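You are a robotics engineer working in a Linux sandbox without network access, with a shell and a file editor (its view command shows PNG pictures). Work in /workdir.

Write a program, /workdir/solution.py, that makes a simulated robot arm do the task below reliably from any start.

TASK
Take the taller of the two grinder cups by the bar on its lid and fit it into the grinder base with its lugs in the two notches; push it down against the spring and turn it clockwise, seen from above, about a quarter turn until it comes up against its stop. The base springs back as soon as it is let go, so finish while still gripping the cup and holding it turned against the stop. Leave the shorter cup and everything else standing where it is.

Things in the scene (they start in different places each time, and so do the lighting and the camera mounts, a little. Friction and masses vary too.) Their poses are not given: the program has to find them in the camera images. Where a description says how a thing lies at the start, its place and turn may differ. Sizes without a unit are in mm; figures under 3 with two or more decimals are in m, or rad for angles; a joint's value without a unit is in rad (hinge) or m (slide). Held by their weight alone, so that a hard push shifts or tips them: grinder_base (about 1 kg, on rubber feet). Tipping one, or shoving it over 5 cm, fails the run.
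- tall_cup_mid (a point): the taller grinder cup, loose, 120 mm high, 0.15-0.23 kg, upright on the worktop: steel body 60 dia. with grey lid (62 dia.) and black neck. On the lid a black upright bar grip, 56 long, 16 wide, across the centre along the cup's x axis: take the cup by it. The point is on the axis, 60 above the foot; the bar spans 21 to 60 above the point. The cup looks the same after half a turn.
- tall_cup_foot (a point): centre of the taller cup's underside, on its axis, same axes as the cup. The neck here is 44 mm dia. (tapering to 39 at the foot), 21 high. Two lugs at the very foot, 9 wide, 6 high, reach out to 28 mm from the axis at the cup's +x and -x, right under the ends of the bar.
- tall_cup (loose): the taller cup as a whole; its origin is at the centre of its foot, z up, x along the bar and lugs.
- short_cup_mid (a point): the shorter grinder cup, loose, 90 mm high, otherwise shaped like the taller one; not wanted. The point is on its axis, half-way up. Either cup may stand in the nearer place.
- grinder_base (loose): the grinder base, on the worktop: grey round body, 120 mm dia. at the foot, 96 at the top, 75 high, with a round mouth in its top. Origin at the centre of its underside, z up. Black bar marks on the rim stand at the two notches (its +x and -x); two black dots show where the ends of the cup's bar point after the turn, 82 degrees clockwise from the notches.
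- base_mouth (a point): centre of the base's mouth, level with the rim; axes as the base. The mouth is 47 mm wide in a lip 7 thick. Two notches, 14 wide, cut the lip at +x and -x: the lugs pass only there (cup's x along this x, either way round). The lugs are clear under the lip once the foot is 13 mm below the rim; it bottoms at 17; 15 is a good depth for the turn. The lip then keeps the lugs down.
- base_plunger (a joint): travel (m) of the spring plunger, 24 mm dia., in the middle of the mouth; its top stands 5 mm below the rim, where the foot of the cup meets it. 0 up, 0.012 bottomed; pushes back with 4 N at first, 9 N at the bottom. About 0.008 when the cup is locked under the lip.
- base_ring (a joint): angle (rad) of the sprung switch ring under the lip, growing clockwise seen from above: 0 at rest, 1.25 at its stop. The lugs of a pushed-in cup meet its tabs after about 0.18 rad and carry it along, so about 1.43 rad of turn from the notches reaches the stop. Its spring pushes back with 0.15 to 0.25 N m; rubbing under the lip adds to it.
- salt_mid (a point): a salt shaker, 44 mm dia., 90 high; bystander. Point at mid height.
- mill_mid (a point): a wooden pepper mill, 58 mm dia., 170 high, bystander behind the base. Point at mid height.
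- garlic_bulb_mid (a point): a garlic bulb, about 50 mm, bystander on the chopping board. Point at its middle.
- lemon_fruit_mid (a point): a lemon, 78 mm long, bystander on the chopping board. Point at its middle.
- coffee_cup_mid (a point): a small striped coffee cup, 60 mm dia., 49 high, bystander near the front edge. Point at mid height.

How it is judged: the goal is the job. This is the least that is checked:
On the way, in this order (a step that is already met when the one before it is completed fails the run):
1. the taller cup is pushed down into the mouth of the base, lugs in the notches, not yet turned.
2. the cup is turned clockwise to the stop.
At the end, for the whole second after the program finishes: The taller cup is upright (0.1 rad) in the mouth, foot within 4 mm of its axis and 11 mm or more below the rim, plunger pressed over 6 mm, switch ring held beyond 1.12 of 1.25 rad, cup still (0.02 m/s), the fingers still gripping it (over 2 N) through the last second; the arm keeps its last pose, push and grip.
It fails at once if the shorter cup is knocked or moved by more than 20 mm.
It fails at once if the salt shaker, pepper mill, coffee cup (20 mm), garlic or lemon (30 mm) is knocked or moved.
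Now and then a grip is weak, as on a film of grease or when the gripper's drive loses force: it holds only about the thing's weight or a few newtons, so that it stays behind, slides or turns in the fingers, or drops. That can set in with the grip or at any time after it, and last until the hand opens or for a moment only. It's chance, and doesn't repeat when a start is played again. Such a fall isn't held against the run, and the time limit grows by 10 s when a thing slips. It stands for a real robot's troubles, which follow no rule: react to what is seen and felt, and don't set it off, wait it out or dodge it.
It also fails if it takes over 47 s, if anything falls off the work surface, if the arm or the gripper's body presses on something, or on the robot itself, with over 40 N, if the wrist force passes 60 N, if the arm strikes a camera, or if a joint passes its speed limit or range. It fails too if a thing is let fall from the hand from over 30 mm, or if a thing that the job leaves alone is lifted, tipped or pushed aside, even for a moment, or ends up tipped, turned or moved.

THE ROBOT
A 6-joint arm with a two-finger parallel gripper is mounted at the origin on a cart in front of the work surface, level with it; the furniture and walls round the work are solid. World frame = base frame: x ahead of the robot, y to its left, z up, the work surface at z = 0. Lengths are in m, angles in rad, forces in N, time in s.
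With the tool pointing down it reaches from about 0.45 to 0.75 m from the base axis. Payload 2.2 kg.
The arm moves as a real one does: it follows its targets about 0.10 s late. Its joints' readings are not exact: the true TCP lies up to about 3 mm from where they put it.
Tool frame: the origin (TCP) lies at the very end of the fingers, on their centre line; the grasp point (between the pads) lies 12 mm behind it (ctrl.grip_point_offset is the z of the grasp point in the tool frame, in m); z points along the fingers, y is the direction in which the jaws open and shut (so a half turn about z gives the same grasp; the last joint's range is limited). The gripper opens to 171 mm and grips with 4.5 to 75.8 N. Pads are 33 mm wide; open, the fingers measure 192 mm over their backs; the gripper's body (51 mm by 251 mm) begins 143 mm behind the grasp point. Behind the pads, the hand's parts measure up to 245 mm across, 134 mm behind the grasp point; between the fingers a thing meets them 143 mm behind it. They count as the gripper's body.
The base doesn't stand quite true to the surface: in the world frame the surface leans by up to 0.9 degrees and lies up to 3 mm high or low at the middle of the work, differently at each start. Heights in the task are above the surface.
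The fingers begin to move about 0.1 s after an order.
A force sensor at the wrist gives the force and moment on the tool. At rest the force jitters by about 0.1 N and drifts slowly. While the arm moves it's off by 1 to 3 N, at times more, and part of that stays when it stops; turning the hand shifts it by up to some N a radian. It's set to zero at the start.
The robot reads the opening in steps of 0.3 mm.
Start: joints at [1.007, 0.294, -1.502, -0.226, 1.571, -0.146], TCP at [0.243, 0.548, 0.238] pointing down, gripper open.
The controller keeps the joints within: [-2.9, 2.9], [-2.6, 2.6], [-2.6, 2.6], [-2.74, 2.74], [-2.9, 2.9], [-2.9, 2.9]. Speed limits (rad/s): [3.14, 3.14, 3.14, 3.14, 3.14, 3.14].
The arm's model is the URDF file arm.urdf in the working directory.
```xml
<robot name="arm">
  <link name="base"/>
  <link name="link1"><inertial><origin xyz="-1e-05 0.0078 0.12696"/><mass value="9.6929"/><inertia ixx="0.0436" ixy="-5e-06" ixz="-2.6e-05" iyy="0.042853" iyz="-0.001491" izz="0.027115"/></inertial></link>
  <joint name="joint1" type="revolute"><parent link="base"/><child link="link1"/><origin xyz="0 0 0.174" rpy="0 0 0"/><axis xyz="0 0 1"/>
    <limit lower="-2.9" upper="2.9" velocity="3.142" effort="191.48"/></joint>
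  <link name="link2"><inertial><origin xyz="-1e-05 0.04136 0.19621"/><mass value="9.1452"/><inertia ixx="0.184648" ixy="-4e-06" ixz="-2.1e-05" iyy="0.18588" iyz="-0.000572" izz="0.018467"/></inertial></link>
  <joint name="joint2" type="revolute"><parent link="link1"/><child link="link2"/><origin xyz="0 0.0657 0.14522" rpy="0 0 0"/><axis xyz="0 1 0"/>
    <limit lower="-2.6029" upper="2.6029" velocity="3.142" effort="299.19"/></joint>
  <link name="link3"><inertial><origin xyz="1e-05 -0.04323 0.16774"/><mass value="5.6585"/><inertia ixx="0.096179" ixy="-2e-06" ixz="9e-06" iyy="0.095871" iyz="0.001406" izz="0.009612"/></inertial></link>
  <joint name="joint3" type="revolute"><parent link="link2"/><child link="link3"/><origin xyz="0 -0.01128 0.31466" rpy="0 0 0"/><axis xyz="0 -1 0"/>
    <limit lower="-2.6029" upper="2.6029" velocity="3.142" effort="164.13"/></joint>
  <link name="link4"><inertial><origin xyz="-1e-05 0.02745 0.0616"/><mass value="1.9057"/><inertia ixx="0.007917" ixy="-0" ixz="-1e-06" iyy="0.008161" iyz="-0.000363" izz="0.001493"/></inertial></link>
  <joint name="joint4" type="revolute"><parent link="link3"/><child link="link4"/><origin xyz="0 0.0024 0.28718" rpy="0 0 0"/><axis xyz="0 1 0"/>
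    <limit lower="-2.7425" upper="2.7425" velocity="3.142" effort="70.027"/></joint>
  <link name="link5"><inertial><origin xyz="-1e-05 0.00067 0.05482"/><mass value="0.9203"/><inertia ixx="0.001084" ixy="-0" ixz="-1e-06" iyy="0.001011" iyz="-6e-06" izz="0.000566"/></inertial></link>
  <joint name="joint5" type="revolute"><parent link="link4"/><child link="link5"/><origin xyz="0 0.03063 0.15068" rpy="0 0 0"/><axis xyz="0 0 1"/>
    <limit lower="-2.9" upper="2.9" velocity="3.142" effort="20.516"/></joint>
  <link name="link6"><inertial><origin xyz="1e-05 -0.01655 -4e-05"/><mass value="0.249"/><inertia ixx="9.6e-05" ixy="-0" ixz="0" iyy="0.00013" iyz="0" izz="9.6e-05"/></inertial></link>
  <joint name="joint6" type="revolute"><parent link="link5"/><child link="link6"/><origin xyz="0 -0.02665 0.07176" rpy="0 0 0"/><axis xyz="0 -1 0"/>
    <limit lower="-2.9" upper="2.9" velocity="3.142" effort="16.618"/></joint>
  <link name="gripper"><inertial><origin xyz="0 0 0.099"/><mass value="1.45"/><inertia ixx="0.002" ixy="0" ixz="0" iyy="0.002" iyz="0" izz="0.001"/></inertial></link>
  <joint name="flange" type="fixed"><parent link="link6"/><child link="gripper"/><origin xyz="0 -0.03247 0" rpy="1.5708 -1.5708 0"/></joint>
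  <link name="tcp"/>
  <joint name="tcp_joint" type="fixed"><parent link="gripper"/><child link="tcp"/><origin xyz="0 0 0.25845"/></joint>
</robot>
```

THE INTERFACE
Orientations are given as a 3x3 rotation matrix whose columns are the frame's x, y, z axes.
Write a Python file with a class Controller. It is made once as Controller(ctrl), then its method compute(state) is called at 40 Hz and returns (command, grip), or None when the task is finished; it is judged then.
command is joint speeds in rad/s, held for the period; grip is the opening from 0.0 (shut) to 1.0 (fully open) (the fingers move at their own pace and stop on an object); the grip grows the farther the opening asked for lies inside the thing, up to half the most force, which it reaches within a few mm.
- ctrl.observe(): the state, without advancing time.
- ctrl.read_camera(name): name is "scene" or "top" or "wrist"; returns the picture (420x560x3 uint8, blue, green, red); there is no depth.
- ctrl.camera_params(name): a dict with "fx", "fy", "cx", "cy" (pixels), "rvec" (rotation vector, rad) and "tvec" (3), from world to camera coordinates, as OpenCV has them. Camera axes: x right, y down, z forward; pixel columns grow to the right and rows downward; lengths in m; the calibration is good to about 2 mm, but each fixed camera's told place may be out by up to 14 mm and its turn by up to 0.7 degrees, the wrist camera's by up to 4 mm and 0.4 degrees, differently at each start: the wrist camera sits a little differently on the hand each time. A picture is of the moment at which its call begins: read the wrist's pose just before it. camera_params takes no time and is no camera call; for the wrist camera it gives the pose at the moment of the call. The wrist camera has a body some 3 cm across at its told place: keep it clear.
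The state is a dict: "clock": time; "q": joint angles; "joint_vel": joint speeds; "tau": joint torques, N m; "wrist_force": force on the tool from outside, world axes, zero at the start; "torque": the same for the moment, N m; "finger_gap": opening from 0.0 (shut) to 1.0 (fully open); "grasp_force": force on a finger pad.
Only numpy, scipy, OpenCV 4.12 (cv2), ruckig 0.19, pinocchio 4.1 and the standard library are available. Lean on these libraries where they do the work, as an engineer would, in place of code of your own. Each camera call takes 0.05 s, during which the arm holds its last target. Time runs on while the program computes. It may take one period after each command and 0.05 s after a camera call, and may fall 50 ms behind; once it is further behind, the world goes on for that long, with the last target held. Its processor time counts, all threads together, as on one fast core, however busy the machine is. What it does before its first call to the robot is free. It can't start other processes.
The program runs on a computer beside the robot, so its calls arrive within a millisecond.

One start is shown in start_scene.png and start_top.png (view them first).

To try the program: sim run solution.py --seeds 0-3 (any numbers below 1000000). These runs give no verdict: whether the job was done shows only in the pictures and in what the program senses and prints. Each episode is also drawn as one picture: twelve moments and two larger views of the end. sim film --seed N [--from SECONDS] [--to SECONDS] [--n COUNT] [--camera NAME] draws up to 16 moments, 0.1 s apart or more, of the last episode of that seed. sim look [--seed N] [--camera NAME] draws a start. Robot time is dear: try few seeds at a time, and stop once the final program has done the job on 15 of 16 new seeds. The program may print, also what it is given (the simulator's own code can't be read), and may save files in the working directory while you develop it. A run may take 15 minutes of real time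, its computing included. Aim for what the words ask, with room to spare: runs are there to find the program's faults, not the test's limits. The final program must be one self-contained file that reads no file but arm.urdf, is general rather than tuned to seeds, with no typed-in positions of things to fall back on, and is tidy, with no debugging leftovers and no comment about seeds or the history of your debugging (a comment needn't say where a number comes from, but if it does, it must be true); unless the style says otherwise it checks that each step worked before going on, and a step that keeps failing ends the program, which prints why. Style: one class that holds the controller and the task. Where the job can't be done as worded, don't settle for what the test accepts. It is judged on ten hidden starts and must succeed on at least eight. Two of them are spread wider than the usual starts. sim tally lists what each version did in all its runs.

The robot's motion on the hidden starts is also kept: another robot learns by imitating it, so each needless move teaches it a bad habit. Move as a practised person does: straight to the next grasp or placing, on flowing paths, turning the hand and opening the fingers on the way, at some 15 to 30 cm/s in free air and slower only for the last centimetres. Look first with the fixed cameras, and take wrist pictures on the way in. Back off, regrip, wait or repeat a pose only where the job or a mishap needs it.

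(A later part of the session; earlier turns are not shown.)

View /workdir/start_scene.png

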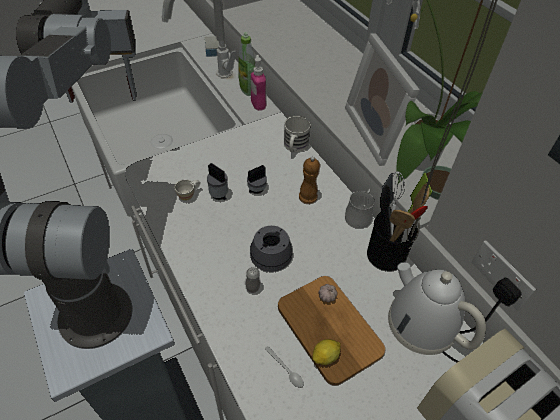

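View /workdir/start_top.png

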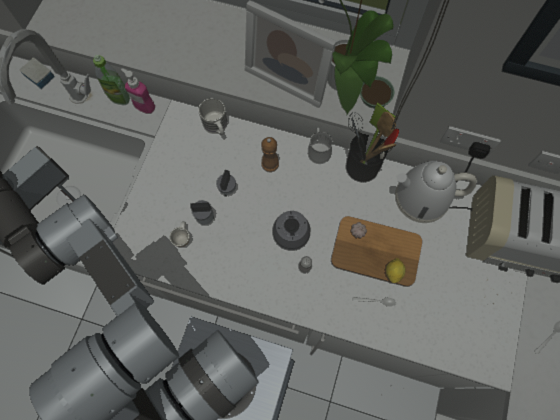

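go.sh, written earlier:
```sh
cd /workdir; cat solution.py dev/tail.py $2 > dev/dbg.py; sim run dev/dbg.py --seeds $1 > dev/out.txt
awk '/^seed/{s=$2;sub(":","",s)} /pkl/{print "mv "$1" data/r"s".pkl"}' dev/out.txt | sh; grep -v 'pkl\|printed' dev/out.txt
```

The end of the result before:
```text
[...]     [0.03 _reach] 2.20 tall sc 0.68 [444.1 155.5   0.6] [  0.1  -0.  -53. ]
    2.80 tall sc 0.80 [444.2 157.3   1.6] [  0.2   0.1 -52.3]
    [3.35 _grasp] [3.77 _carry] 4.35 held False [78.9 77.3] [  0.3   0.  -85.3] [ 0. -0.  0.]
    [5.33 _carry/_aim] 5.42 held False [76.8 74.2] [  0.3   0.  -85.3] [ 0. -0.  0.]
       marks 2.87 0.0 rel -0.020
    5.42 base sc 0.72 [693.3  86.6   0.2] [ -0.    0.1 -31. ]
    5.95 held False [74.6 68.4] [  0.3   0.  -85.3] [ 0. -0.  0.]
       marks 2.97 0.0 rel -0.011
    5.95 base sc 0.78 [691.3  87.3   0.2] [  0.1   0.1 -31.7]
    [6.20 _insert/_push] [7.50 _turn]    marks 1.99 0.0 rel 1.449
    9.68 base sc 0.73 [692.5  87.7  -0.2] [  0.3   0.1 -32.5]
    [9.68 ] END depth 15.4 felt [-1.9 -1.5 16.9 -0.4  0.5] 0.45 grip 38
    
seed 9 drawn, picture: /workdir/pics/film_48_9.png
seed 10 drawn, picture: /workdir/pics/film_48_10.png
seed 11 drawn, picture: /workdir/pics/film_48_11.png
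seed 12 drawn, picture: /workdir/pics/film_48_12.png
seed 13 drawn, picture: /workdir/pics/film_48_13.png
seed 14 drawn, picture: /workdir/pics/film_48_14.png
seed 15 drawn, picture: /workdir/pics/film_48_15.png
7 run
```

```bash
cd /workdir; python3 dev/log.py 13 3.95 6.6 2 | cut -c1-140;python3 -c "
import pickle,numpy as np,sys;sys.path.insert(0,'.')
from solution import *
for s in (10,13):
  L=pickle.load(open(f'data/r{s}.pkl','rb'))['L'];t=np.array([l[0]['clock'] for l in L])
  c=Controller(None);P=[]
  for l in L: c.state=l[0];P.append(c._hand()[:3,3])
  print((np.linalg.norm(np.diff(P,axis=0),axis=1)/np.diff(t)*100).round().astype(int)[60:240:2])"
```

View /workdir/pics/film_48_15.png

```text
3.96 _grasp [586.4 164.0  87.8] -1.184 [0.7 0.6 0.3] -1.184 F [1.4 0.6 0.4] M -0.03 0.02 -0.046 g 24.1 0.0
4.01 _grasp [586.4 164.0  87.8] -1.184 [ 0.3  0.6 -0.0] -1.183 F [1.4 0.5 0.0] M -0.03 0.03 -0.044 g 17.8 0.0
4.06 _grasp [586.4 164.0  87.8] -1.184 [ 0.2  0.6 -0.1] -1.183 F [ 1.7  0.5 -0.0] M -0.03 -0.12 -0.051 g 15.9 37.8
4.11 _carry [586.4 164.0  88.0] -1.184 [ 0.1  0.5 -0.3] -1.183 F [ 1.5  0.6 -0.2] M -0.03 -0.06 -0.043 g 15.9 37.8
4.16 _carry [586.4 164.0  89.0] -1.184 [ 0.0  0.5 -1.3] -1.183 F [ 1.8  0.6 -0.5] M -0.04 -0.07 -0.047 g 15.9 37.8
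4.21 _carry [586.4 164.0  91.8] -1.184 [-0.2  0.5 -4.1] -1.183 F [1.1 0.4 1.1] M -0.08 0.10 -0.037 g 15.9 37.9
4.26 _carry [586.4 164.0  96.8] -1.184 [-1.1  0.4 -9.0] -1.183 F [ 2.3  0.5 -0.9] M 0.01 -0.15 -0.058 g 15.9 9.3
4.31 put_down [586.4 164.0  96.8] -1.184 [-2.6  0.2 -8.4] -1.183 F [ 1.6  0.4 -2.4] M 0.01 -0.07 -0.046 g 15.9 7.2
4.36 put_down [586.4 164.0  96.7] -1.184 [-2.8  0.1 -4.9] -1.183 F [-1.0  0.3 -2.0] M -0.14 0.42 -0.041 g 15.9 7.0
4.41 put_down [586.4 164.0  96.5] -1.184 [-0.2  0.5  0.3] -1.183 F [ 1.7 -0.2  1.3] M -0.05 0.05 -0.048 g 15.9 7.0
4.46 put_down [586.4 164.0  96.2] -1.184 [1.6 0.7 3.2] -1.183 F [1.9 0.0 2.0] M -0.05 -0.03 -0.035 g 15.9 7.0
4.51 put_down [586.4 164.0  95.7] -1.184 [1.3 0.7 3.1] -1.183 F [2.4 1.0 1.4] M 0.10 -0.22 -0.046 g 15.9 7.0
4.56 put_down [586.4 164.0  95.0] -1.184 [0.6 0.6 2.9] -1.183 F [1.6 0.7 0.6] M 0.04 -0.12 -0.048 g 15.9 7.0
4.61 put_down [586.4 164.0  94.1] -1.184 [0.6 0.6 3.2] -1.183 F [2.0 0.8 1.3] M 0.02 -0.14 -0.048 g 15.9 7.0
4.66 put_down [586.4 164.0  93.2] -1.184 [0.6 0.6 3.2] -1.183 F [2.1 1.1 0.7] M 0.06 -0.21 -0.041 g 15.9 7.0
4.71 put_down [586.4 164.0  92.2] -1.184 [0.3 0.5 3.0] -1.183 F [1.7 0.7 0.9] M 0.04 -0.18 -0.042 g 15.9 7.0
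4.76 put_down [586.4 164.0  91.2] -1.184 [0.0 0.4 2.6] -1.183 F [1.9 0.8 0.7] M 0.06 -0.19 -0.044 g 15.9 7.0
4.81 put_down [586.4 164.0  90.3] -1.184 [-0.2  0.3  2.2] -1.183 F [2.1 0.6 0.9] M 0.05 -0.18 -0.044 g 15.9 7.0
4.86 put_down [586.4 164.0  89.5] -1.184 [-0.3  0.2  1.8] -1.183 F [1.9 1.2 0.7] M 0.05 -0.19 -0.061 g 15.9 7.0
4.91 put_down [586.4 164.0  88.8] -1.184 [-0.3  0.2  1.4] -1.183 F [2.4 0.8 0.7] M 0.05 -0.19 -0.051 g 15.9 7.0
4.96 put_down [586.4 164.0  88.4] -1.184 [-0.4  0.1  1.0] -1.183 F [2.1 0.9 0.8] M 0.06 -0.20 -0.050 g 15.9 7.0
5.01 put_down [586.4 164.0  88.0] -1.184 [-0.4  0.1  0.6] -1.183 F [2.0 0.7 0.8] M 0.06 -0.18 -0.049 g 15.9 7.0
5.06 put_down [586.4 164.0  87.9] -1.184 [-0.4  0.1  0.2] -1.183 F [2.1 0.7 0.8] M 0.06 -0.18 -0.045 g 15.9 7.0
5.11 put_down [586.4 164.0  87.8] -1.184 [-0.4  0.0 -0.1] -1.183 F [2.1 0.7 0.9] M 0.05 -0.17 -0.045 g 15.9 7.0
5.16 put_down [586.4 164.0  87.8] -1.184 [-0.4  0.0 -0.3] -1.183 F [2.2 0.8 0.9] M 0.05 -0.15 -0.044 g 15.9 7.0
5.21 _let_go [586.4 164.0  87.8] -1.184 [-0.4  0.1 -0.3] -1.183 F [1.9 0.8 1.0] M 0.03 -0.11 -0.043 g 15.9 7.0
5.26 _let_go [586.4 164.0  87.8] -1.184 [-0.4  0.0 -0.3] -1.183 F [1.8 0.8 0.8] M 0.03 -0.08 -0.054 g 15.9 7.0
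5.31 _let_go [586.4 164.0  87.8] -1.184 [-0.4 -0.0 -0.3] -1.183 F [1.7 0.7 0.5] M -0.03 0.02 -0.048 g 16.9 0.0
5.36 _let_go [586.4 164.0  87.8] -1.184 [-0.5 -0.1 -0.5] -1.183 F [1.4 0.4 0.2] M -0.03 0.04 -0.046 g 21.0 0.0
5.41 _let_go [586.4 164.0  87.8] -1.184 [-0.5 -0.2 -0.5] -1.183 F [1.3 0.4 0.1] M -0.03 0.04 -0.049 g 26.8 0.0
5.46 _let_go [586.4 164.0  87.8] -1.184 [-0.3 -0.1 -0.3] -1.183 F [1.4 0.6 0.4] M -0.03 0.01 -0.049 g 32.8 0.0
5.51 _let_go [586.4 164.0  87.8] -1.184 [-0.2 -0.1 -0.2] -1.183 F [1.5 0.5 0.3] M -0.03 0.03 -0.047 g 38.8 0.0
5.56 _let_go [586.4 164.0  87.8] -1.184 [-0.2 -0.1 -0.3] -1.183 F [1.6 0.5 0.1] M -0.04 0.03 -0.049 g 42.1 0.0
5.61 _let_go [586.4 164.0  87.8] -1.184 [-0.2 -0.1 -0.3] -1.183 F [1.5 0.5 0.2] M -0.03 0.02 -0.048 g 43.5 0.0
5.71 _let_go [586.4 164.0  87.8] -1.184 [-0.2 -0.1 -0.2] -1.183 F [1.6 0.5 0.2] M -0.03 0.02 -0.049 g 44.0 0.0
5.76 _let_go [586.3 164.2  87.5] -1.183 [-0.1 -0.3  0.0] -1.183 F [1.7 0.5 0.1] M -0.03 0.02 -0.049 g 44.0 0.0
5.81 _let_go [586.0 164.6  86.8] -1.183 [ 0.2 -0.7  0.8] -1.184 F [1.5 0.7 0.2] M -0.04 0.03 -0.055 g 44.0 0.0
5.86 _let_go [585.7 165.1  85.9] -1.183 [ 0.8 -1.1  1.9] -1.184 F [1.4 0.7 0.2] M -0.03 0.04 -0.048 g 44.0 0.0
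5.91 _let_go [585.3 165.6  85.0] -1.183 [ 1.8 -1.4  3.0] -1.184 F [1.0 0.6 0.8] M -0.05 0.02 -0.039 g 44.0 0.0
5.96 _let_go [585.1 165.9  84.5] -1.182 [ 2.3 -1.3  3.4] -1.184 F [1.8 0.6 1.0] M -0.05 -0.02 -0.045 g 44.0 0.0
6.01 _let_go [585.0 166.1  84.3] -1.182 [ 1.8 -0.8  2.5] -1.183 F [1.7 0.9 1.0] M -0.02 0.00 -0.047 g 44.0 0.0
6.06 _let_go [585.0 166.1  84.3] -1.182 [ 0.6 -0.2  0.8] -1.183 F [1.7 0.8 0.2] M -0.01 0.03 -0.046 g 44.0 0.0
6.11 _grasp [585.0 166.1  84.3] -1.182 [-0.6  0.1 -0.6] -1.182 F [ 1.3  1.0 -0.5] M -0.02 0.06 -0.041 g 44.0 0.0
6.16 _grasp [585.0 166.1  84.3] -1.182 [-1.0  0.2 -1.1] -1.182 F [ 1.2  0.7 -0.4] M -0.03 0.05 -0.045 g 44.0 0.0
6.21 _grasp [585.0 166.1  84.3] -1.182 [-0.6  0.3 -0.7] -1.182 F [1.5 1.0 0.6] M -0.03 0.02 -0.047 g 43.2 0.0
6.26 _grasp [585.0 166.1  84.3] -1.182 [-0.2  0.3 -0.3] -1.182 F [1.6 0.8 0.9] M -0.02 -0.01 -0.045 g 38.8 0.0
6.31 _grasp [585.0 166.1  84.3] -1.182 [-0.3  0.3 -0.5] -1.182 F [1.5 0.7 0.4] M -0.03 0.02 -0.053 g 33.3 0.0
6.36 _grasp [585.0 166.1  84.3] -1.182 [-0.5  0.3 -0.7] -1.182 F [ 1.4  0.7 -0.0] M -0.03 0.03 -0.052 g 27.3 0.0
6.41 _grasp [585.0 166.1  84.3] -1.182 [-0.3  0.3 -0.5] -1.182 F [1.7 0.7 0.6] M -0.02 0.02 -0.051 g 21.0 0.0
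6.46 _grasp [585.0 166.1  84.3] -1.182 [-0.2  0.3 -0.4] -1.182 F [1.9 0.6 0.3] M 0.00 -0.07 -0.047 g 15.9 37.8
6.51 _carry [585.0 166.1  84.3] -1.182 [-0.3  0.3 -0.4] -1.182 F [ 1.9  0.8 -0.3] M 0.02 -0.07 -0.051 g 15.9 37.9
6.56 _carry [585.0 166.1  84.8] -1.182 [-0.4  0.3 -0.8] -1.182 F [ 1.8  0.8 -0.8] M 0.02 -0.01 -0.055 g 15.9 37.9
[28 28 28 28 27 20 10 14 13 15 16 16 15 14 14 14 17 11 13 15 15 13 12 13
 13 13 10  7  4  2  1  2  0  1  0  0  0  0  1  4  5 12 18 22 26 29 33 21
 19 21 22 23 26 28 28 28 28 28 28 28 28 28 26 23 14  7  7  7  7  9 10  9
  7  2  1  1  0  1  3  5  6  6  5  3  2  2  2  3  3  3]
[28 28 28 28 28 28 28 28 28 28 27 21 11 13 12 11 13 13 12 12 12 14 17 12
 13 16 16 16 15 15 14 12 10  7  4  2  1  2  0  1  1  0  0  0  1  3  5 11
  9  0  3  1  2  2  3  3  2  2  2  2  1  1  0  0  0  0  1  0  1  0  0  0
  0  0  0  1  1  1  2  4  4  2  1  1  0  1  1  0  0  0]
```

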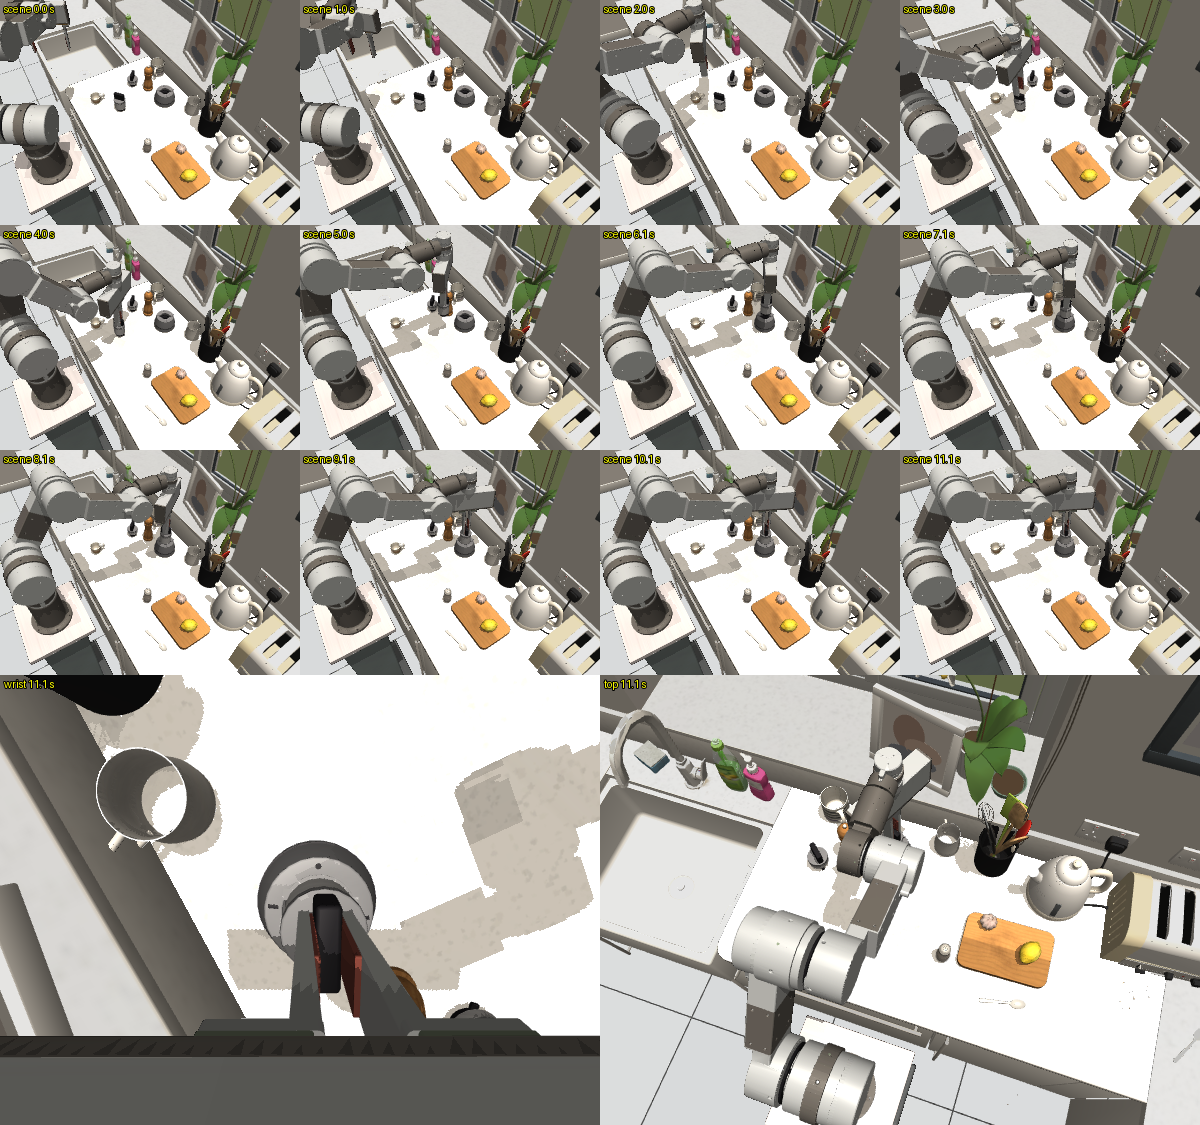

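```bash
cd /workdir; PYTHONPATH=dev python3 - <<'E'
from ed import *
rep('def _see_cup(self, views, span):','def _see_cup(self, views, span, spread=CUP_SPREAD):')
rep('self._refine(views, "tall", pose, CUP_SPREAD)','self._refine(views, "tall", pose, spread)')
rep('())], 0.010)','())], 0.010, BASE_SPREAD)')
rep('''        self._see_held_cup((yield from self._wrist_picture()))
        if self.shifted:
            raise RuntimeWarning("the cup slides in the fingers")
''','''        self._see_held_cup((yield from self._wrist_picture()), trim=True)
        if self.shifted:
            raise RuntimeWarning("the cup slides in the fingers")
''')
rep('''    def _see_held_cup(self, view):
        """Check the cup's pose in the hand; update it if it has slid or swung between the pads."""''','''    def _see_held_cup(self, view, trim=False):
        """Check the cup's pose in the hand; update it if it has slid or swung between the pads.

        Only over the plain worktop is its outline clear enough to trim small errors too.
        """''')
rep('''            self.held, self.shifted = pose, True
''','''            self.held, self.shifted = pose, True
        elif trim:
            self.held = self._refine([view], "tall", self.held, HELD_SPREAD)
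''')
rep('MOUNT_SPREAD = (','HELD_SPREAD = (0.001, 0.0001, 0.0001, 0.0001, 0.001, 0.0001)\nMOUNT_SPREAD = (')
rep("       # half hidden, it tells little of its height","    # a half-hidden thing tells little of its height")
s=open('solution.py').read().replace('BASE_SPREAD','HIDDEN_SPREAD').replace('CUP_SPREAD','OPEN_SPREAD');open('solution.py','w').write(s)
E
cat > dev/inj.py <<'E'
_C=Controller
class Controller(_C):
    on=False;done=False;t0=None
    def _grasp(s):
        if MODE=='low' and not s.done:
            s.done=True;yield from s._until(s._stroke(s.goal+(0,0,.016,0))+.3)
            yield from _C._grasp(s);s.lie=True
        else: yield from _C._grasp(s)
    def _aim(s,span):
        if getattr(s,'lie',0): s.held[2,3]+=.016;s.lie=False
        yield from _C._aim(s,span)
        if MODE=='rim' and getattr(s,'k',0)<2: s.k=getattr(s,'k',0)+1;s._stroke(s.goal+(0,0,0,.2))
    def compute(s,st):
        trig=dict(behind=('_carry',0),drop=('_carry',1.1),drop0=('_carry',.3),turn=('_turn',.9)).get(MODE)
        if trig and s.ph==trig[0] and s.t0 is None:s.t0=st['clock']+trig[1]
        if s.t0 is not None and not s.done and st['clock']>=s.t0:s.on=s.done=True
        if s.gap_order>0 or (MODE[:4]=='drop' and s.on and st['clock']>s.t0+.2):s.on=False
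        if s.on or (MODE[:4]=='drop' and s.done and st['clock']<s.t0+.5):st=dict(st,grasp_force=7. if MODE=='turn' else 38.)
        o=_C.compute(s,st)
        return (o[0],.0175/.171) if o and s.on else o
E
i=16; for m in behind drop turn low rim drop0; do (echo "MODE='$m'"; cat dev/inj.py) > dev/i.py; echo "=== $m"; bash dev/go.sh $i dev/i.py | grep -v 'marks\|^1 run\|^ *$'; i=$((i+1)); done
```

```text
=== behind
seed 16: stopped at 4.94 s: the program stopped with an error, or used up its computing time (4.94 s, 0.24 s of it while the program computed)
  peaks (forces smoothed over 0.04 s; joint_speed as a share of its limit): {'wrist_N': 3.48, 'joint_speed': 0.34}
    Traceback (most recent call last):
      File "/workdir/dev/dbg.py", line 806, in compute
        o=_C.compute(s,st)
      File "/workdir/dev/dbg.py", line 775, in compute
        try: o=_B.compute(s,st);return o
               ~~~~~~~~~~^^^^^^
      File "/workdir/dev/dbg.py", line 79, in compute
        return next(self.task), self.gap_order / MAX_GAP
               ~~~~^^^^^^^^^^^
      File "/workdir/dev/dbg.py", line 100, in _run
        yield from self._carry()
      File "/workdir/dev/dbg.py", line 147, in _carry
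        self._see_held_cup((yield from self._wrist_picture()), trim=True)
        ~~~~~~~~~~~~~~~~~~^^^^^^^^^^^^^^^^^^^^^^^^^^^^^^^^^^^^^^^^^^^^^^^
    TypeError: Controller._see_held_cup() got an unexpected keyword argument 'trim'
    [0.00 ] 0.37 pads sc 0.33 [-3.4  0.4 -0.3] [-0.1  0.  -0.1]
    [0.03 _reach] 2.42 tall sc 0.77 [614.9 222.3  -0.9] [-0.1  0.  50.5]
    3.02 tall sc 0.74 [614.7 223.    0.5] [-0.2  0.1 49.6]
    [3.57 _grasp/_grasp] [3.99 _carry] [4.84 ] 
seed 16 drawn, picture: /workdir/pics/film_49_16.png
=== drop
seed 17: stopped at 4.14 s: the program stopped with an error, or used up its computing time (4.14 s, 0.24 s of it while the program computed)
  peaks (forces smoothed over 0.04 s; joint_speed as a share of its limit): {'wrist_N': 4.49, 'joint_speed': 0.45}
    Traceback (most recent call last):
      File "/workdir/dev/dbg.py", line 806, in compute
        o=_C.compute(s,st)
      File "/workdir/dev/dbg.py", line 775, in compute
        try: o=_B.compute(s,st);return o
               ~~~~~~~~~~^^^^^^
      File "/workdir/dev/dbg.py", line 79, in compute
        return next(self.task), self.gap_order / MAX_GAP
               ~~~~^^^^^^^^^^^
      File "/workdir/dev/dbg.py", line 100, in _run
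        yield from self._carry()
      File "/workdir/dev/dbg.py", line 147, in _carry
        self._see_held_cup((yield from self._wrist_picture()), trim=True)
        ~~~~~~~~~~~~~~~~~~^^^^^^^^^^^^^^^^^^^^^^^^^^^^^^^^^^^^^^^^^^^^^^^
    TypeError: Controller._see_held_cup() got an unexpected keyword argument 'trim'
    [0.00 ] 0.37 pads sc 0.56 [1.3 0.4 0.5] [-0.1  0.  -0.3]
    [0.03 _reach] 1.89 tall sc 0.71 [380.9 222.5   2.3] [ 0.  -0.   9.3]
    2.49 tall sc 0.87 [380.8 223.    3.7] [0.1 0.  9.2]
    [3.04 _grasp/_grasp] [3.47 _carry] [4.04 ] 
seed 17 drawn, picture: /workdir/pics/film_50_17.png
=== turn
seed 18: stopped at 4.08 s: the program stopped with an error, or used up its computing time (4.08 s, 0.26 s of it while the program computed)
  peaks (forces smoothed over 0.04 s; joint_speed as a share of its limit): {'wrist_N': 4.53, 'joint_speed': 0.43}
    Traceback (most recent call last):
      File "/workdir/dev/dbg.py", line 806, in compute
        o=_C.compute(s,st)
      File "/workdir/dev/dbg.py", line 775, in compute
        try: o=_B.compute(s,st);return o
               ~~~~~~~~~~^^^^^^
      File "/workdir/dev/dbg.py", line 79, in compute
        return next(self.task), self.gap_order / MAX_GAP
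               ~~~~^^^^^^^^^^^
      File "/workdir/dev/dbg.py", line 100, in _run
        yield from self._carry()
      File "/workdir/dev/dbg.py", line 147, in _carry
        self._see_held_cup((yield from self._wrist_picture()), trim=True)
        ~~~~~~~~~~~~~~~~~~^^^^^^^^^^^^^^^^^^^^^^^^^^^^^^^^^^^^^^^^^^^^^^^
    TypeError: Controller._see_held_cup() got an unexpected keyword argument 'trim'
    [0.00 ] 0.38 pads sc 0.54 [-3.5 -0.7  0.1] [-0.   0.  -0.2]
    [0.03 _reach] 1.83 tall sc 0.66 [392.6 256.   -3. ] [-0.1 -0.  63.5]
    2.43 tall sc 0.76 [392.  258.8   0.8] [-0.2 -0.  62.1]
    [2.98 _grasp/_grasp] [3.41 _carry] [3.98 ] 
seed 18 drawn, picture: /workdir/pics/film_51_18.png
=== low
seed 19: stopped at 4.88 s: the program stopped with an error, or used up its computing time (4.88 s, 0.25 s of it while the program computed)
  peaks (forces smoothed over 0.04 s; joint_speed as a share of its limit): {'wrist_N': 3.72, 'joint_speed': 0.35}
    Traceback (most recent call last):
      File "/workdir/dev/dbg.py", line 806, in compute
        o=_C.compute(s,st)
      File "/workdir/dev/dbg.py", line 775, in compute
        try: o=_B.compute(s,st);return o
               ~~~~~~~~~~^^^^^^
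      File "/workdir/dev/dbg.py", line 79, in compute
        return next(self.task), self.gap_order / MAX_GAP
               ~~~~^^^^^^^^^^^
      File "/workdir/dev/dbg.py", line 100, in _run
        yield from self._carry()
      File "/workdir/dev/dbg.py", line 147, in _carry
        self._see_held_cup((yield from self._wrist_picture()), trim=True)
        ~~~~~~~~~~~~~~~~~~^^^^^^^^^^^^^^^^^^^^^^^^^^^^^^^^^^^^^^^^^^^^^^^
    TypeError: Controller._see_held_cup() got an unexpected keyword argument 'trim'
    [0.00 ] 0.38 pads sc 0.37 [-1.8  2.1 -2.5] [-0.  -0.1 -0.3]
    [0.03 _reach] 1.98 tall sc 0.69 [429.7 292.5   3.1] [  0.   -0.  -42.1]
    2.55 tall sc 0.81 [428.3 295.2   2.4] [  0.1   0.  -40.8]
    [3.10 _grasp] [3.83 _grasp/_grasp] [4.25 _carry] [4.78 ] 
seed 19 drawn, picture: /workdir/pics/film_52_19.png
=== rim
seed 20: stopped at 4.78 s: the program stopped with an error, or used up its computing time (4.78 s, 0.23 s of it while the program computed)
  peaks (forces smoothed over 0.04 s; joint_speed as a share of its limit): {'wrist_N': 4.13, 'joint_speed': 0.39}
    Traceback (most recent call last):
      File "/workdir/dev/dbg.py", line 806, in compute
        o=_C.compute(s,st)
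      File "/workdir/dev/dbg.py", line 775, in compute
        try: o=_B.compute(s,st);return o
               ~~~~~~~~~~^^^^^^
      File "/workdir/dev/dbg.py", line 79, in compute
        return next(self.task), self.gap_order / MAX_GAP
               ~~~~^^^^^^^^^^^
      File "/workdir/dev/dbg.py", line 100, in _run
        yield from self._carry()
      File "/workdir/dev/dbg.py", line 147, in _carry
        self._see_held_cup((yield from self._wrist_picture()), trim=True)
        ~~~~~~~~~~~~~~~~~~^^^^^^^^^^^^^^^^^^^^^^^^^^^^^^^^^^^^^^^^^^^^^^^
    TypeError: Controller._see_held_cup() got an unexpected keyword argument 'trim'
    [0.00 ] 0.36 pads sc 0.54 [-1.2 -0.2 -1. ] [0.  0.1 0. ]
    [0.03 _reach] 2.53 tall sc 0.67 [508.9  95.9   2.1] [  0.1  -0.  -57.8]
    3.13 tall sc 0.66 [508.7  95.9   0.5] [  0.1  -0.1 -57.7]
    [3.68 _grasp/_grasp] [4.11 _carry] [4.68 ] 
seed 20 drawn, picture: /workdir/pics/film_53_20.png
=== drop0
seed 21: stopped at 4.33 s: the program stopped with an error, or used up its computing time (4.33 s, 0.21 s of it while the program computed)
  peaks (forces smoothed over 0.04 s; joint_speed as a share of its limit): {'wrist_N': 4.45, 'joint_speed': 0.32}
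    Traceback (most recent call last):
      File "/workdir/dev/dbg.py", line 806, in compute
        o=_C.compute(s,st)
      File "/workdir/dev/dbg.py", line 775, in compute
        try: o=_B.compute(s,st);return o
               ~~~~~~~~~~^^^^^^
      File "/workdir/dev/dbg.py", line 79, in compute
        return next(self.task), self.gap_order / MAX_GAP
               ~~~~^^^^^^^^^^^
      File "/workdir/dev/dbg.py", line 100, in _run
        yield from self._carry()
      File "/workdir/dev/dbg.py", line 147, in _carry
        self._see_held_cup((yield from self._wrist_picture()), trim=True)
        ~~~~~~~~~~~~~~~~~~^^^^^^^^^^^^^^^^^^^^^^^^^^^^^^^^^^^^^^^^^^^^^^^
    TypeError: Controller._see_held_cup() got an unexpected keyword argument 'trim'
    [0.00 ] 0.33 pads sc 0.54 [ 0.5 -0.6 -1.1] [-0.1 -0.  -0.1]
    [0.03 _reach] 2.08 tall sc 0.73 [556.2 278.4  -4.1] [-0.1  0.1 -6.5]
    2.68 tall sc 0.82 [556.2 279.2  -1.4] [-0.3  0.2 -6.7]
    [3.23 _grasp/_grasp] [3.66 _carry] [4.23 ] 
seed 21 drawn, picture: /workdir/pics/film_54_21.png
```

```bash
cd /workdir; sed -i 's/_see_held_cup(s,v)/_see_held_cup(s,v,**k)/' dev/tail.py
cat > dev/inj.sh <<'E'
for a in "$@"; do m=${a%:*}; (echo "MODE='$m'"; cat dev/inj.py) > dev/i.py; echo "=== $m"; bash dev/go.sh ${a#*:} dev/i.py | grep -v '^ *marks\|^1 run\|^ *$'; grep -q Traceback dev/out.txt && break; done
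E
bash dev/inj.sh behind:16 drop:17 turn:18 low:19 rim:20 drop0:21
```

```text
=== behind
seed 16: ran (20.43 s, 0.23 s of it while the program computed)
  peaks (forces smoothed over 0.04 s; joint_speed as a share of its limit): {'wrist_N': 25.01, 'joint_speed': 0.38}
    [0.00 ] 0.36 pads sc 0.33 [-3.3  0.4 -0.2] [-0.   0.  -0.1]
    [0.03 _reach] 2.41 tall sc 0.78 [614.9 222.2  -1.2] [-0.1  0.  50.5]
    3.01 tall sc 0.74 [614.7 222.8   0.4] [-0.1  0.1 49.7]
    [3.56 _grasp/_grasp] [3.98 _carry] 4.83 held True [28.1 14.5] [  13.2    0.  -117.5] [-0. -8.  0.]
    Mishap: the cup slides in the fingers
    [4.83 _put_down] [6.78 _let_go] 7.28 tall sc 0.38 [606.6 230.8   0.4] [ 0.  -0.  47.6]
    [8.08 _grasp/_grasp] [8.51 _carry] 9.36 held True [77.4 62. ] [  4.    0.  -82.8] [ 0. -0.  0.]
    Mishap: the cup slides in the fingers
    [9.36 _put_down] [11.53 _let_go] 12.03 tall sc 0.72 [610.5 234.2  -0.7] [-0.1  0.1 47.1]
    [12.46 _grasp/_grasp] [12.88 _carry] 13.73 tall sc 0.72 [ -0.1  -0.1 -85.9] [0. 0. 0.]
    13.73 held False [76.1 76.8] [ -0.1  -0.1 -85.9] [0. 0. 0.]
    [14.66 _carry/_aim/_aim] 14.76 held False [70.5 71.6] [ -0.1  -0.1 -85.9] [0. 0. 0.]
    14.76 base sc 0.76 [615.1  -6.1   0.4] [ -0.1   0.1 -10.6]
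    15.33 held False [70.1 69.7] [ -0.1  -0.1 -85.9] [0. 0. 0.]
    15.33 base sc 0.65 [615.1  -5.3   1.1] [ -0.1   0.1 -10.8]
    [15.58 _insert/_push] [16.86 _turn]    marks 1.69 0.5 rel 1.467
    19.03 base sc 0.67 [615.2  -4.6   2.9] [ -0.1  -0.  -11.1]
    [19.03 ] END depth 18.8 felt [-0.6  1.  17.4 -0.2  0.5] 0.59 grip 38
seed 16 drawn, picture: /workdir/pics/film_55_16.png
=== drop
seed 17: ran (9.53 s, 0.93 s of it while the program computed)
  peaks (forces smoothed over 0.04 s; joint_speed as a share of its limit): {'wrist_N': 5.21, 'joint_speed': 0.45}
    [0.00 ] 0.35 pads sc 0.56 [1.3 0.4 0.5] [-0.1  0.  -0.3]
    [0.03 _reach] 1.88 tall sc 0.71 [380.8 222.5   1.9] [ 0.1 -0.   9.3]
    2.48 tall sc 0.87 [380.8 223.    3.5] [0.1 0.  9.2]
    [3.02 _grasp/_grasp] [3.45 _carry] 4.03 tall sc 0.87 [ -0.    0.  -85.3] [-0. -0. -0.]
    4.03 held False [79.3 79. ] [ -0.    0.  -85.3] [-0. -0. -0.]
    Mishap: the cup is not in the fingers
    [5.03 _let_go] Giving up: the taller cup is not to be seen standing upright
    [8.13 ] 
seed 17 drawn, picture: /workdir/pics/film_56_17.png
=== turn
seed 18: ran (16.02 s, 0.25 s of it while the program computed)
  peaks (forces smoothed over 0.04 s; joint_speed as a share of its limit): {'wrist_N': 23.13, 'joint_speed': 0.48}
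    [0.00 ] 0.38 pads sc 0.53 [-3.5 -0.6  0.1] [-0.  -0.  -0.2]
    [0.03 _reach] 1.82 tall sc 0.66 [392.4 255.8  -3.1] [-0.1 -0.  63. ]
    2.42 tall sc 0.75 [392.  258.8   1.2] [-0.2 -0.  62.3]
    [2.98 _grasp/_grasp] [3.40 _carry] 3.98 tall sc 0.75 [ -0.3  -0.2 -85.5] [ 0. -0. -0.]
    3.98 held False [69.7 69.3] [ -0.3  -0.2 -85.5] [ 0. -0. -0.]
    [5.20 _carry/_aim/_aim] 5.30 held False [61.7 61.7] [ -0.3  -0.2 -85.5] [ 0. -0. -0.]
    5.30 base sc 0.72 [437.5 -71.    0.3] [ -0.   -0.  -29.6]
    5.83 held False [57.2 56.2] [ -0.3  -0.2 -85.5] [ 0. -0. -0.]
    5.83 base sc 0.76 [437.4 -69.2   1.4] [  0.    0.  -28.8]
    [6.08 _insert/_push] [7.42 _turn] Mishap: the grip is weak
    [8.40 _put_down]    marks 1.97 0.0 rel 0.900
    8.50 base sc 0.66 [437.3 -68.6   2.2] [  0.1  -0.  -29.4]
    [10.35 _let_go] 10.85 tall sc 0.52 [436.1 -69.8  71. ] [  0.   -0.  -27.4]
    [11.18 _grasp/_grasp] [11.60 _insert/_push] [12.30 _turn]    marks 1.97 0.0 rel 1.458
    14.62 base sc 0.68 [437.4 -68.9   2.8] [  0.1  -0.1 -29.4]
    [14.62 ] END depth 18.9 felt [-1.2 -0.8 17.5  0.1  0.4] 0.57 grip 38
seed 18 drawn, picture: /workdir/pics/film_57_18.png
=== low
seed 19: ran (15.52 s, 0.22 s of it while the program computed)
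  peaks (forces smoothed over 0.04 s; joint_speed as a share of its limit): {'wrist_N': 21.51, 'joint_speed': 0.39}
    [0.00 ] 0.34 pads sc 0.37 [-1.8  2.1 -2.5] [ 0.  -0.  -0.3]
    [0.03 _reach] 1.94 tall sc 0.69 [429.8 292.5   3.6] [  0.    0.  -41.8]
    2.52 tall sc 0.80 [428.4 295.1   2.8] [  0.1   0.  -41. ]
    [3.07 _grasp] [3.79 _grasp/_grasp] [4.22 _carry] 4.74 tall sc 0.80 [  -1.6    0.2 -101.5] [-0. -0.  0.]
    4.74 held False [72.7 70.8] [  -1.6    0.2 -101.5] [-0. -0.  0.]
    [6.04 _carry/_aim/_aim] 6.14 held True [67.3 50.6] [  -2.6    0.2 -103.5] [-0. -0.  0.]
    6.14 base sc 0.77 [540.2 -55.7  -1.1] [  0.   -0.  -30.5]
    6.67 held True [57.6 55.6] [  -2.6    0.2 -103.5] [-0. -0.  0.]
    6.67 base sc 0.77 [539.9 -53.3   0.1] [  0.1  -0.1 -30.9]
    [6.92 _insert/_push] 8.54 held True [58.3 54.4] [  -2.6    0.2 -103.5] [-0. -0.  0.]
    Mishap: the cup has moved in the fingers
    [8.54 _put_down]    marks 2.96 0.5 rel 0.009
    8.64 base sc 0.76 [539.6 -52.6   1.3] [  0.1  -0.1 -30.9]
    [9.62 _let_go] 10.12 tall sc 0.58 [539.9 -54.2  70. ] [  0.1   0.  -30.6]
    [10.74 _grasp/_grasp] [11.17 _insert/_push] [11.94 _turn]    marks 1.99 0.0 rel 1.452
    14.12 base sc 0.74 [538.6 -52.5   1.2] [  0.2  -0.1 -31.3]
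    [14.12 ] END depth 18.4 felt [-2.3  0.3 16.3  0.2  0.7] 0.48 grip 38
seed 19 drawn, picture: /workdir/pics/film_58_19.png
=== rim
seed 20: ran (20.47 s, 0.27 s of it while the program computed)
  peaks (forces smoothed over 0.04 s; joint_speed as a share of its limit): {'wrist_N': 22.21, 'joint_speed': 0.6}
    [0.00 ] 0.39 pads sc 0.54 [-1.2 -0.2 -1.1] [0.1 0.1 0. ]
    [0.03 _reach] 2.57 tall sc 0.67 [508.8  95.9   1.4] [  0.1  -0.1 -57.7]
    3.17 tall sc 0.65 [508.6  95.9   0.2] [  0.1  -0.1 -57.6]
    [3.72 _grasp/_grasp] [4.14 _carry] 4.72 tall sc 0.65 [ -0.2   0.  -85.5] [-0. -0.  0.]
    4.72 held False [72.5 70. ] [ -0.2   0.  -85.5] [-0. -0.  0.]
    [5.44 _carry/_aim/_aim] 5.54 held False [61.3 62.4] [ -0.2   0.  -85.5] [-0. -0.  0.]
    5.54 base sc 0.61 [482.9 -23.8   0.6] [-0.1 -0.   1.9]
    6.09 held False [62.  63.1] [ -0.2   0.  -85.5] [-0. -0.  0.]
    6.09 base sc 0.66 [483.  -23.5   1.6] [-0.1 -0.   1.6]
    [6.34 _insert/_push] 6.97 held False [58.5 61.1] [ -0.2   0.  -85.5] [-0. -0.  0.]
    Mishap: the cup stands on the rim
    [6.97 _insert] [7.39 _insert/_aim/_aim] 7.49 held False [61.1 63.3] [ -0.2   0.  -85.5] [-0. -0.  0.]
    7.49 base sc 0.70 [481.6 -23.7   2.2] [-0.1  0.   1.9]
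    8.04 held False [61.7 63.5] [ -0.2   0.  -85.5] [-0. -0.  0.]
    8.04 base sc 0.70 [481.8 -23.6   2.9] [-0.1  0.   1.7]
    [8.29 _insert/_push] 9.07 held False [58.2 60.6] [ -0.2   0.  -85.5] [-0. -0.  0.]
    Mishap: the cup does not go into the mouth
    [9.07 _put_down] [12.17 _let_go] 12.67 tall sc 0.72 [510.   97.1  -0.8] [-0.3 -0.  13.3]
    [12.99 _grasp/_grasp] [13.42 _carry] 13.99 tall sc 0.72 [ -0.2  -0.1 -86.1] [ 0. -0. -0.]
    13.99 held False [68.6 68.5] [ -0.2  -0.1 -86.1] [ 0. -0. -0.]
    [14.49 _carry/_aim/_aim] 14.59 held False [63.3 63.6] [ -0.2  -0.1 -86.1] [ 0. -0. -0.]
    14.59 base sc 0.70 [476.8 -24.    2.1] [-0.2  0.   1.5]
    15.14 held False [62.7 62.7] [ -0.2  -0.1 -86.1] [ 0. -0. -0.]
    15.14 base sc 0.70 [477.1 -23.6   2.8] [-0.1 -0.   0.9]
    [15.39 _insert/_push] [16.84 _turn]    marks 1.98 0.0 rel 1.461
    19.07 base sc 0.64 [477.3 -23.4   3.7] [-0.  -0.1  0.1]
    [19.07 ] END depth 20.3 felt [-1.4 -2.  17.4 -0.2  0.5] 0.49 grip 38
seed 20 drawn, picture: /workdir/pics/film_59_20.png
=== drop0
seed 21: ran (12.1 s, 1.05 s of it while the program computed)
  peaks (forces smoothed over 0.04 s; joint_speed as a share of its limit): {'wrist_N': 4.45, 'joint_speed': 0.32}
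    [0.00 ] 0.38 pads sc 0.55 [ 0.6 -0.6 -1.1] [-0.1 -0.  -0.1]
    [0.03 _reach] 2.13 tall sc 0.74 [556.1 278.4  -3.9] [-0.1  0.1 -6.4]
    2.73 tall sc 0.82 [556.2 279.2  -1.3] [-0.2  0.2 -6.7]
    [3.28 _grasp/_grasp] [3.71 _carry] 4.28 held True [76.2 53.4] [  -3.7    0.  -106.2] [0. 2. 0.]
    Mishap: the cup slides in the fingers
    [4.28 _put_down] [7.13 _let_go] Giving up: the taller cup is not to be seen standing upright
    [10.70 ] 
seed 21 drawn, picture: /workdir/pics/film_60_21.png
```

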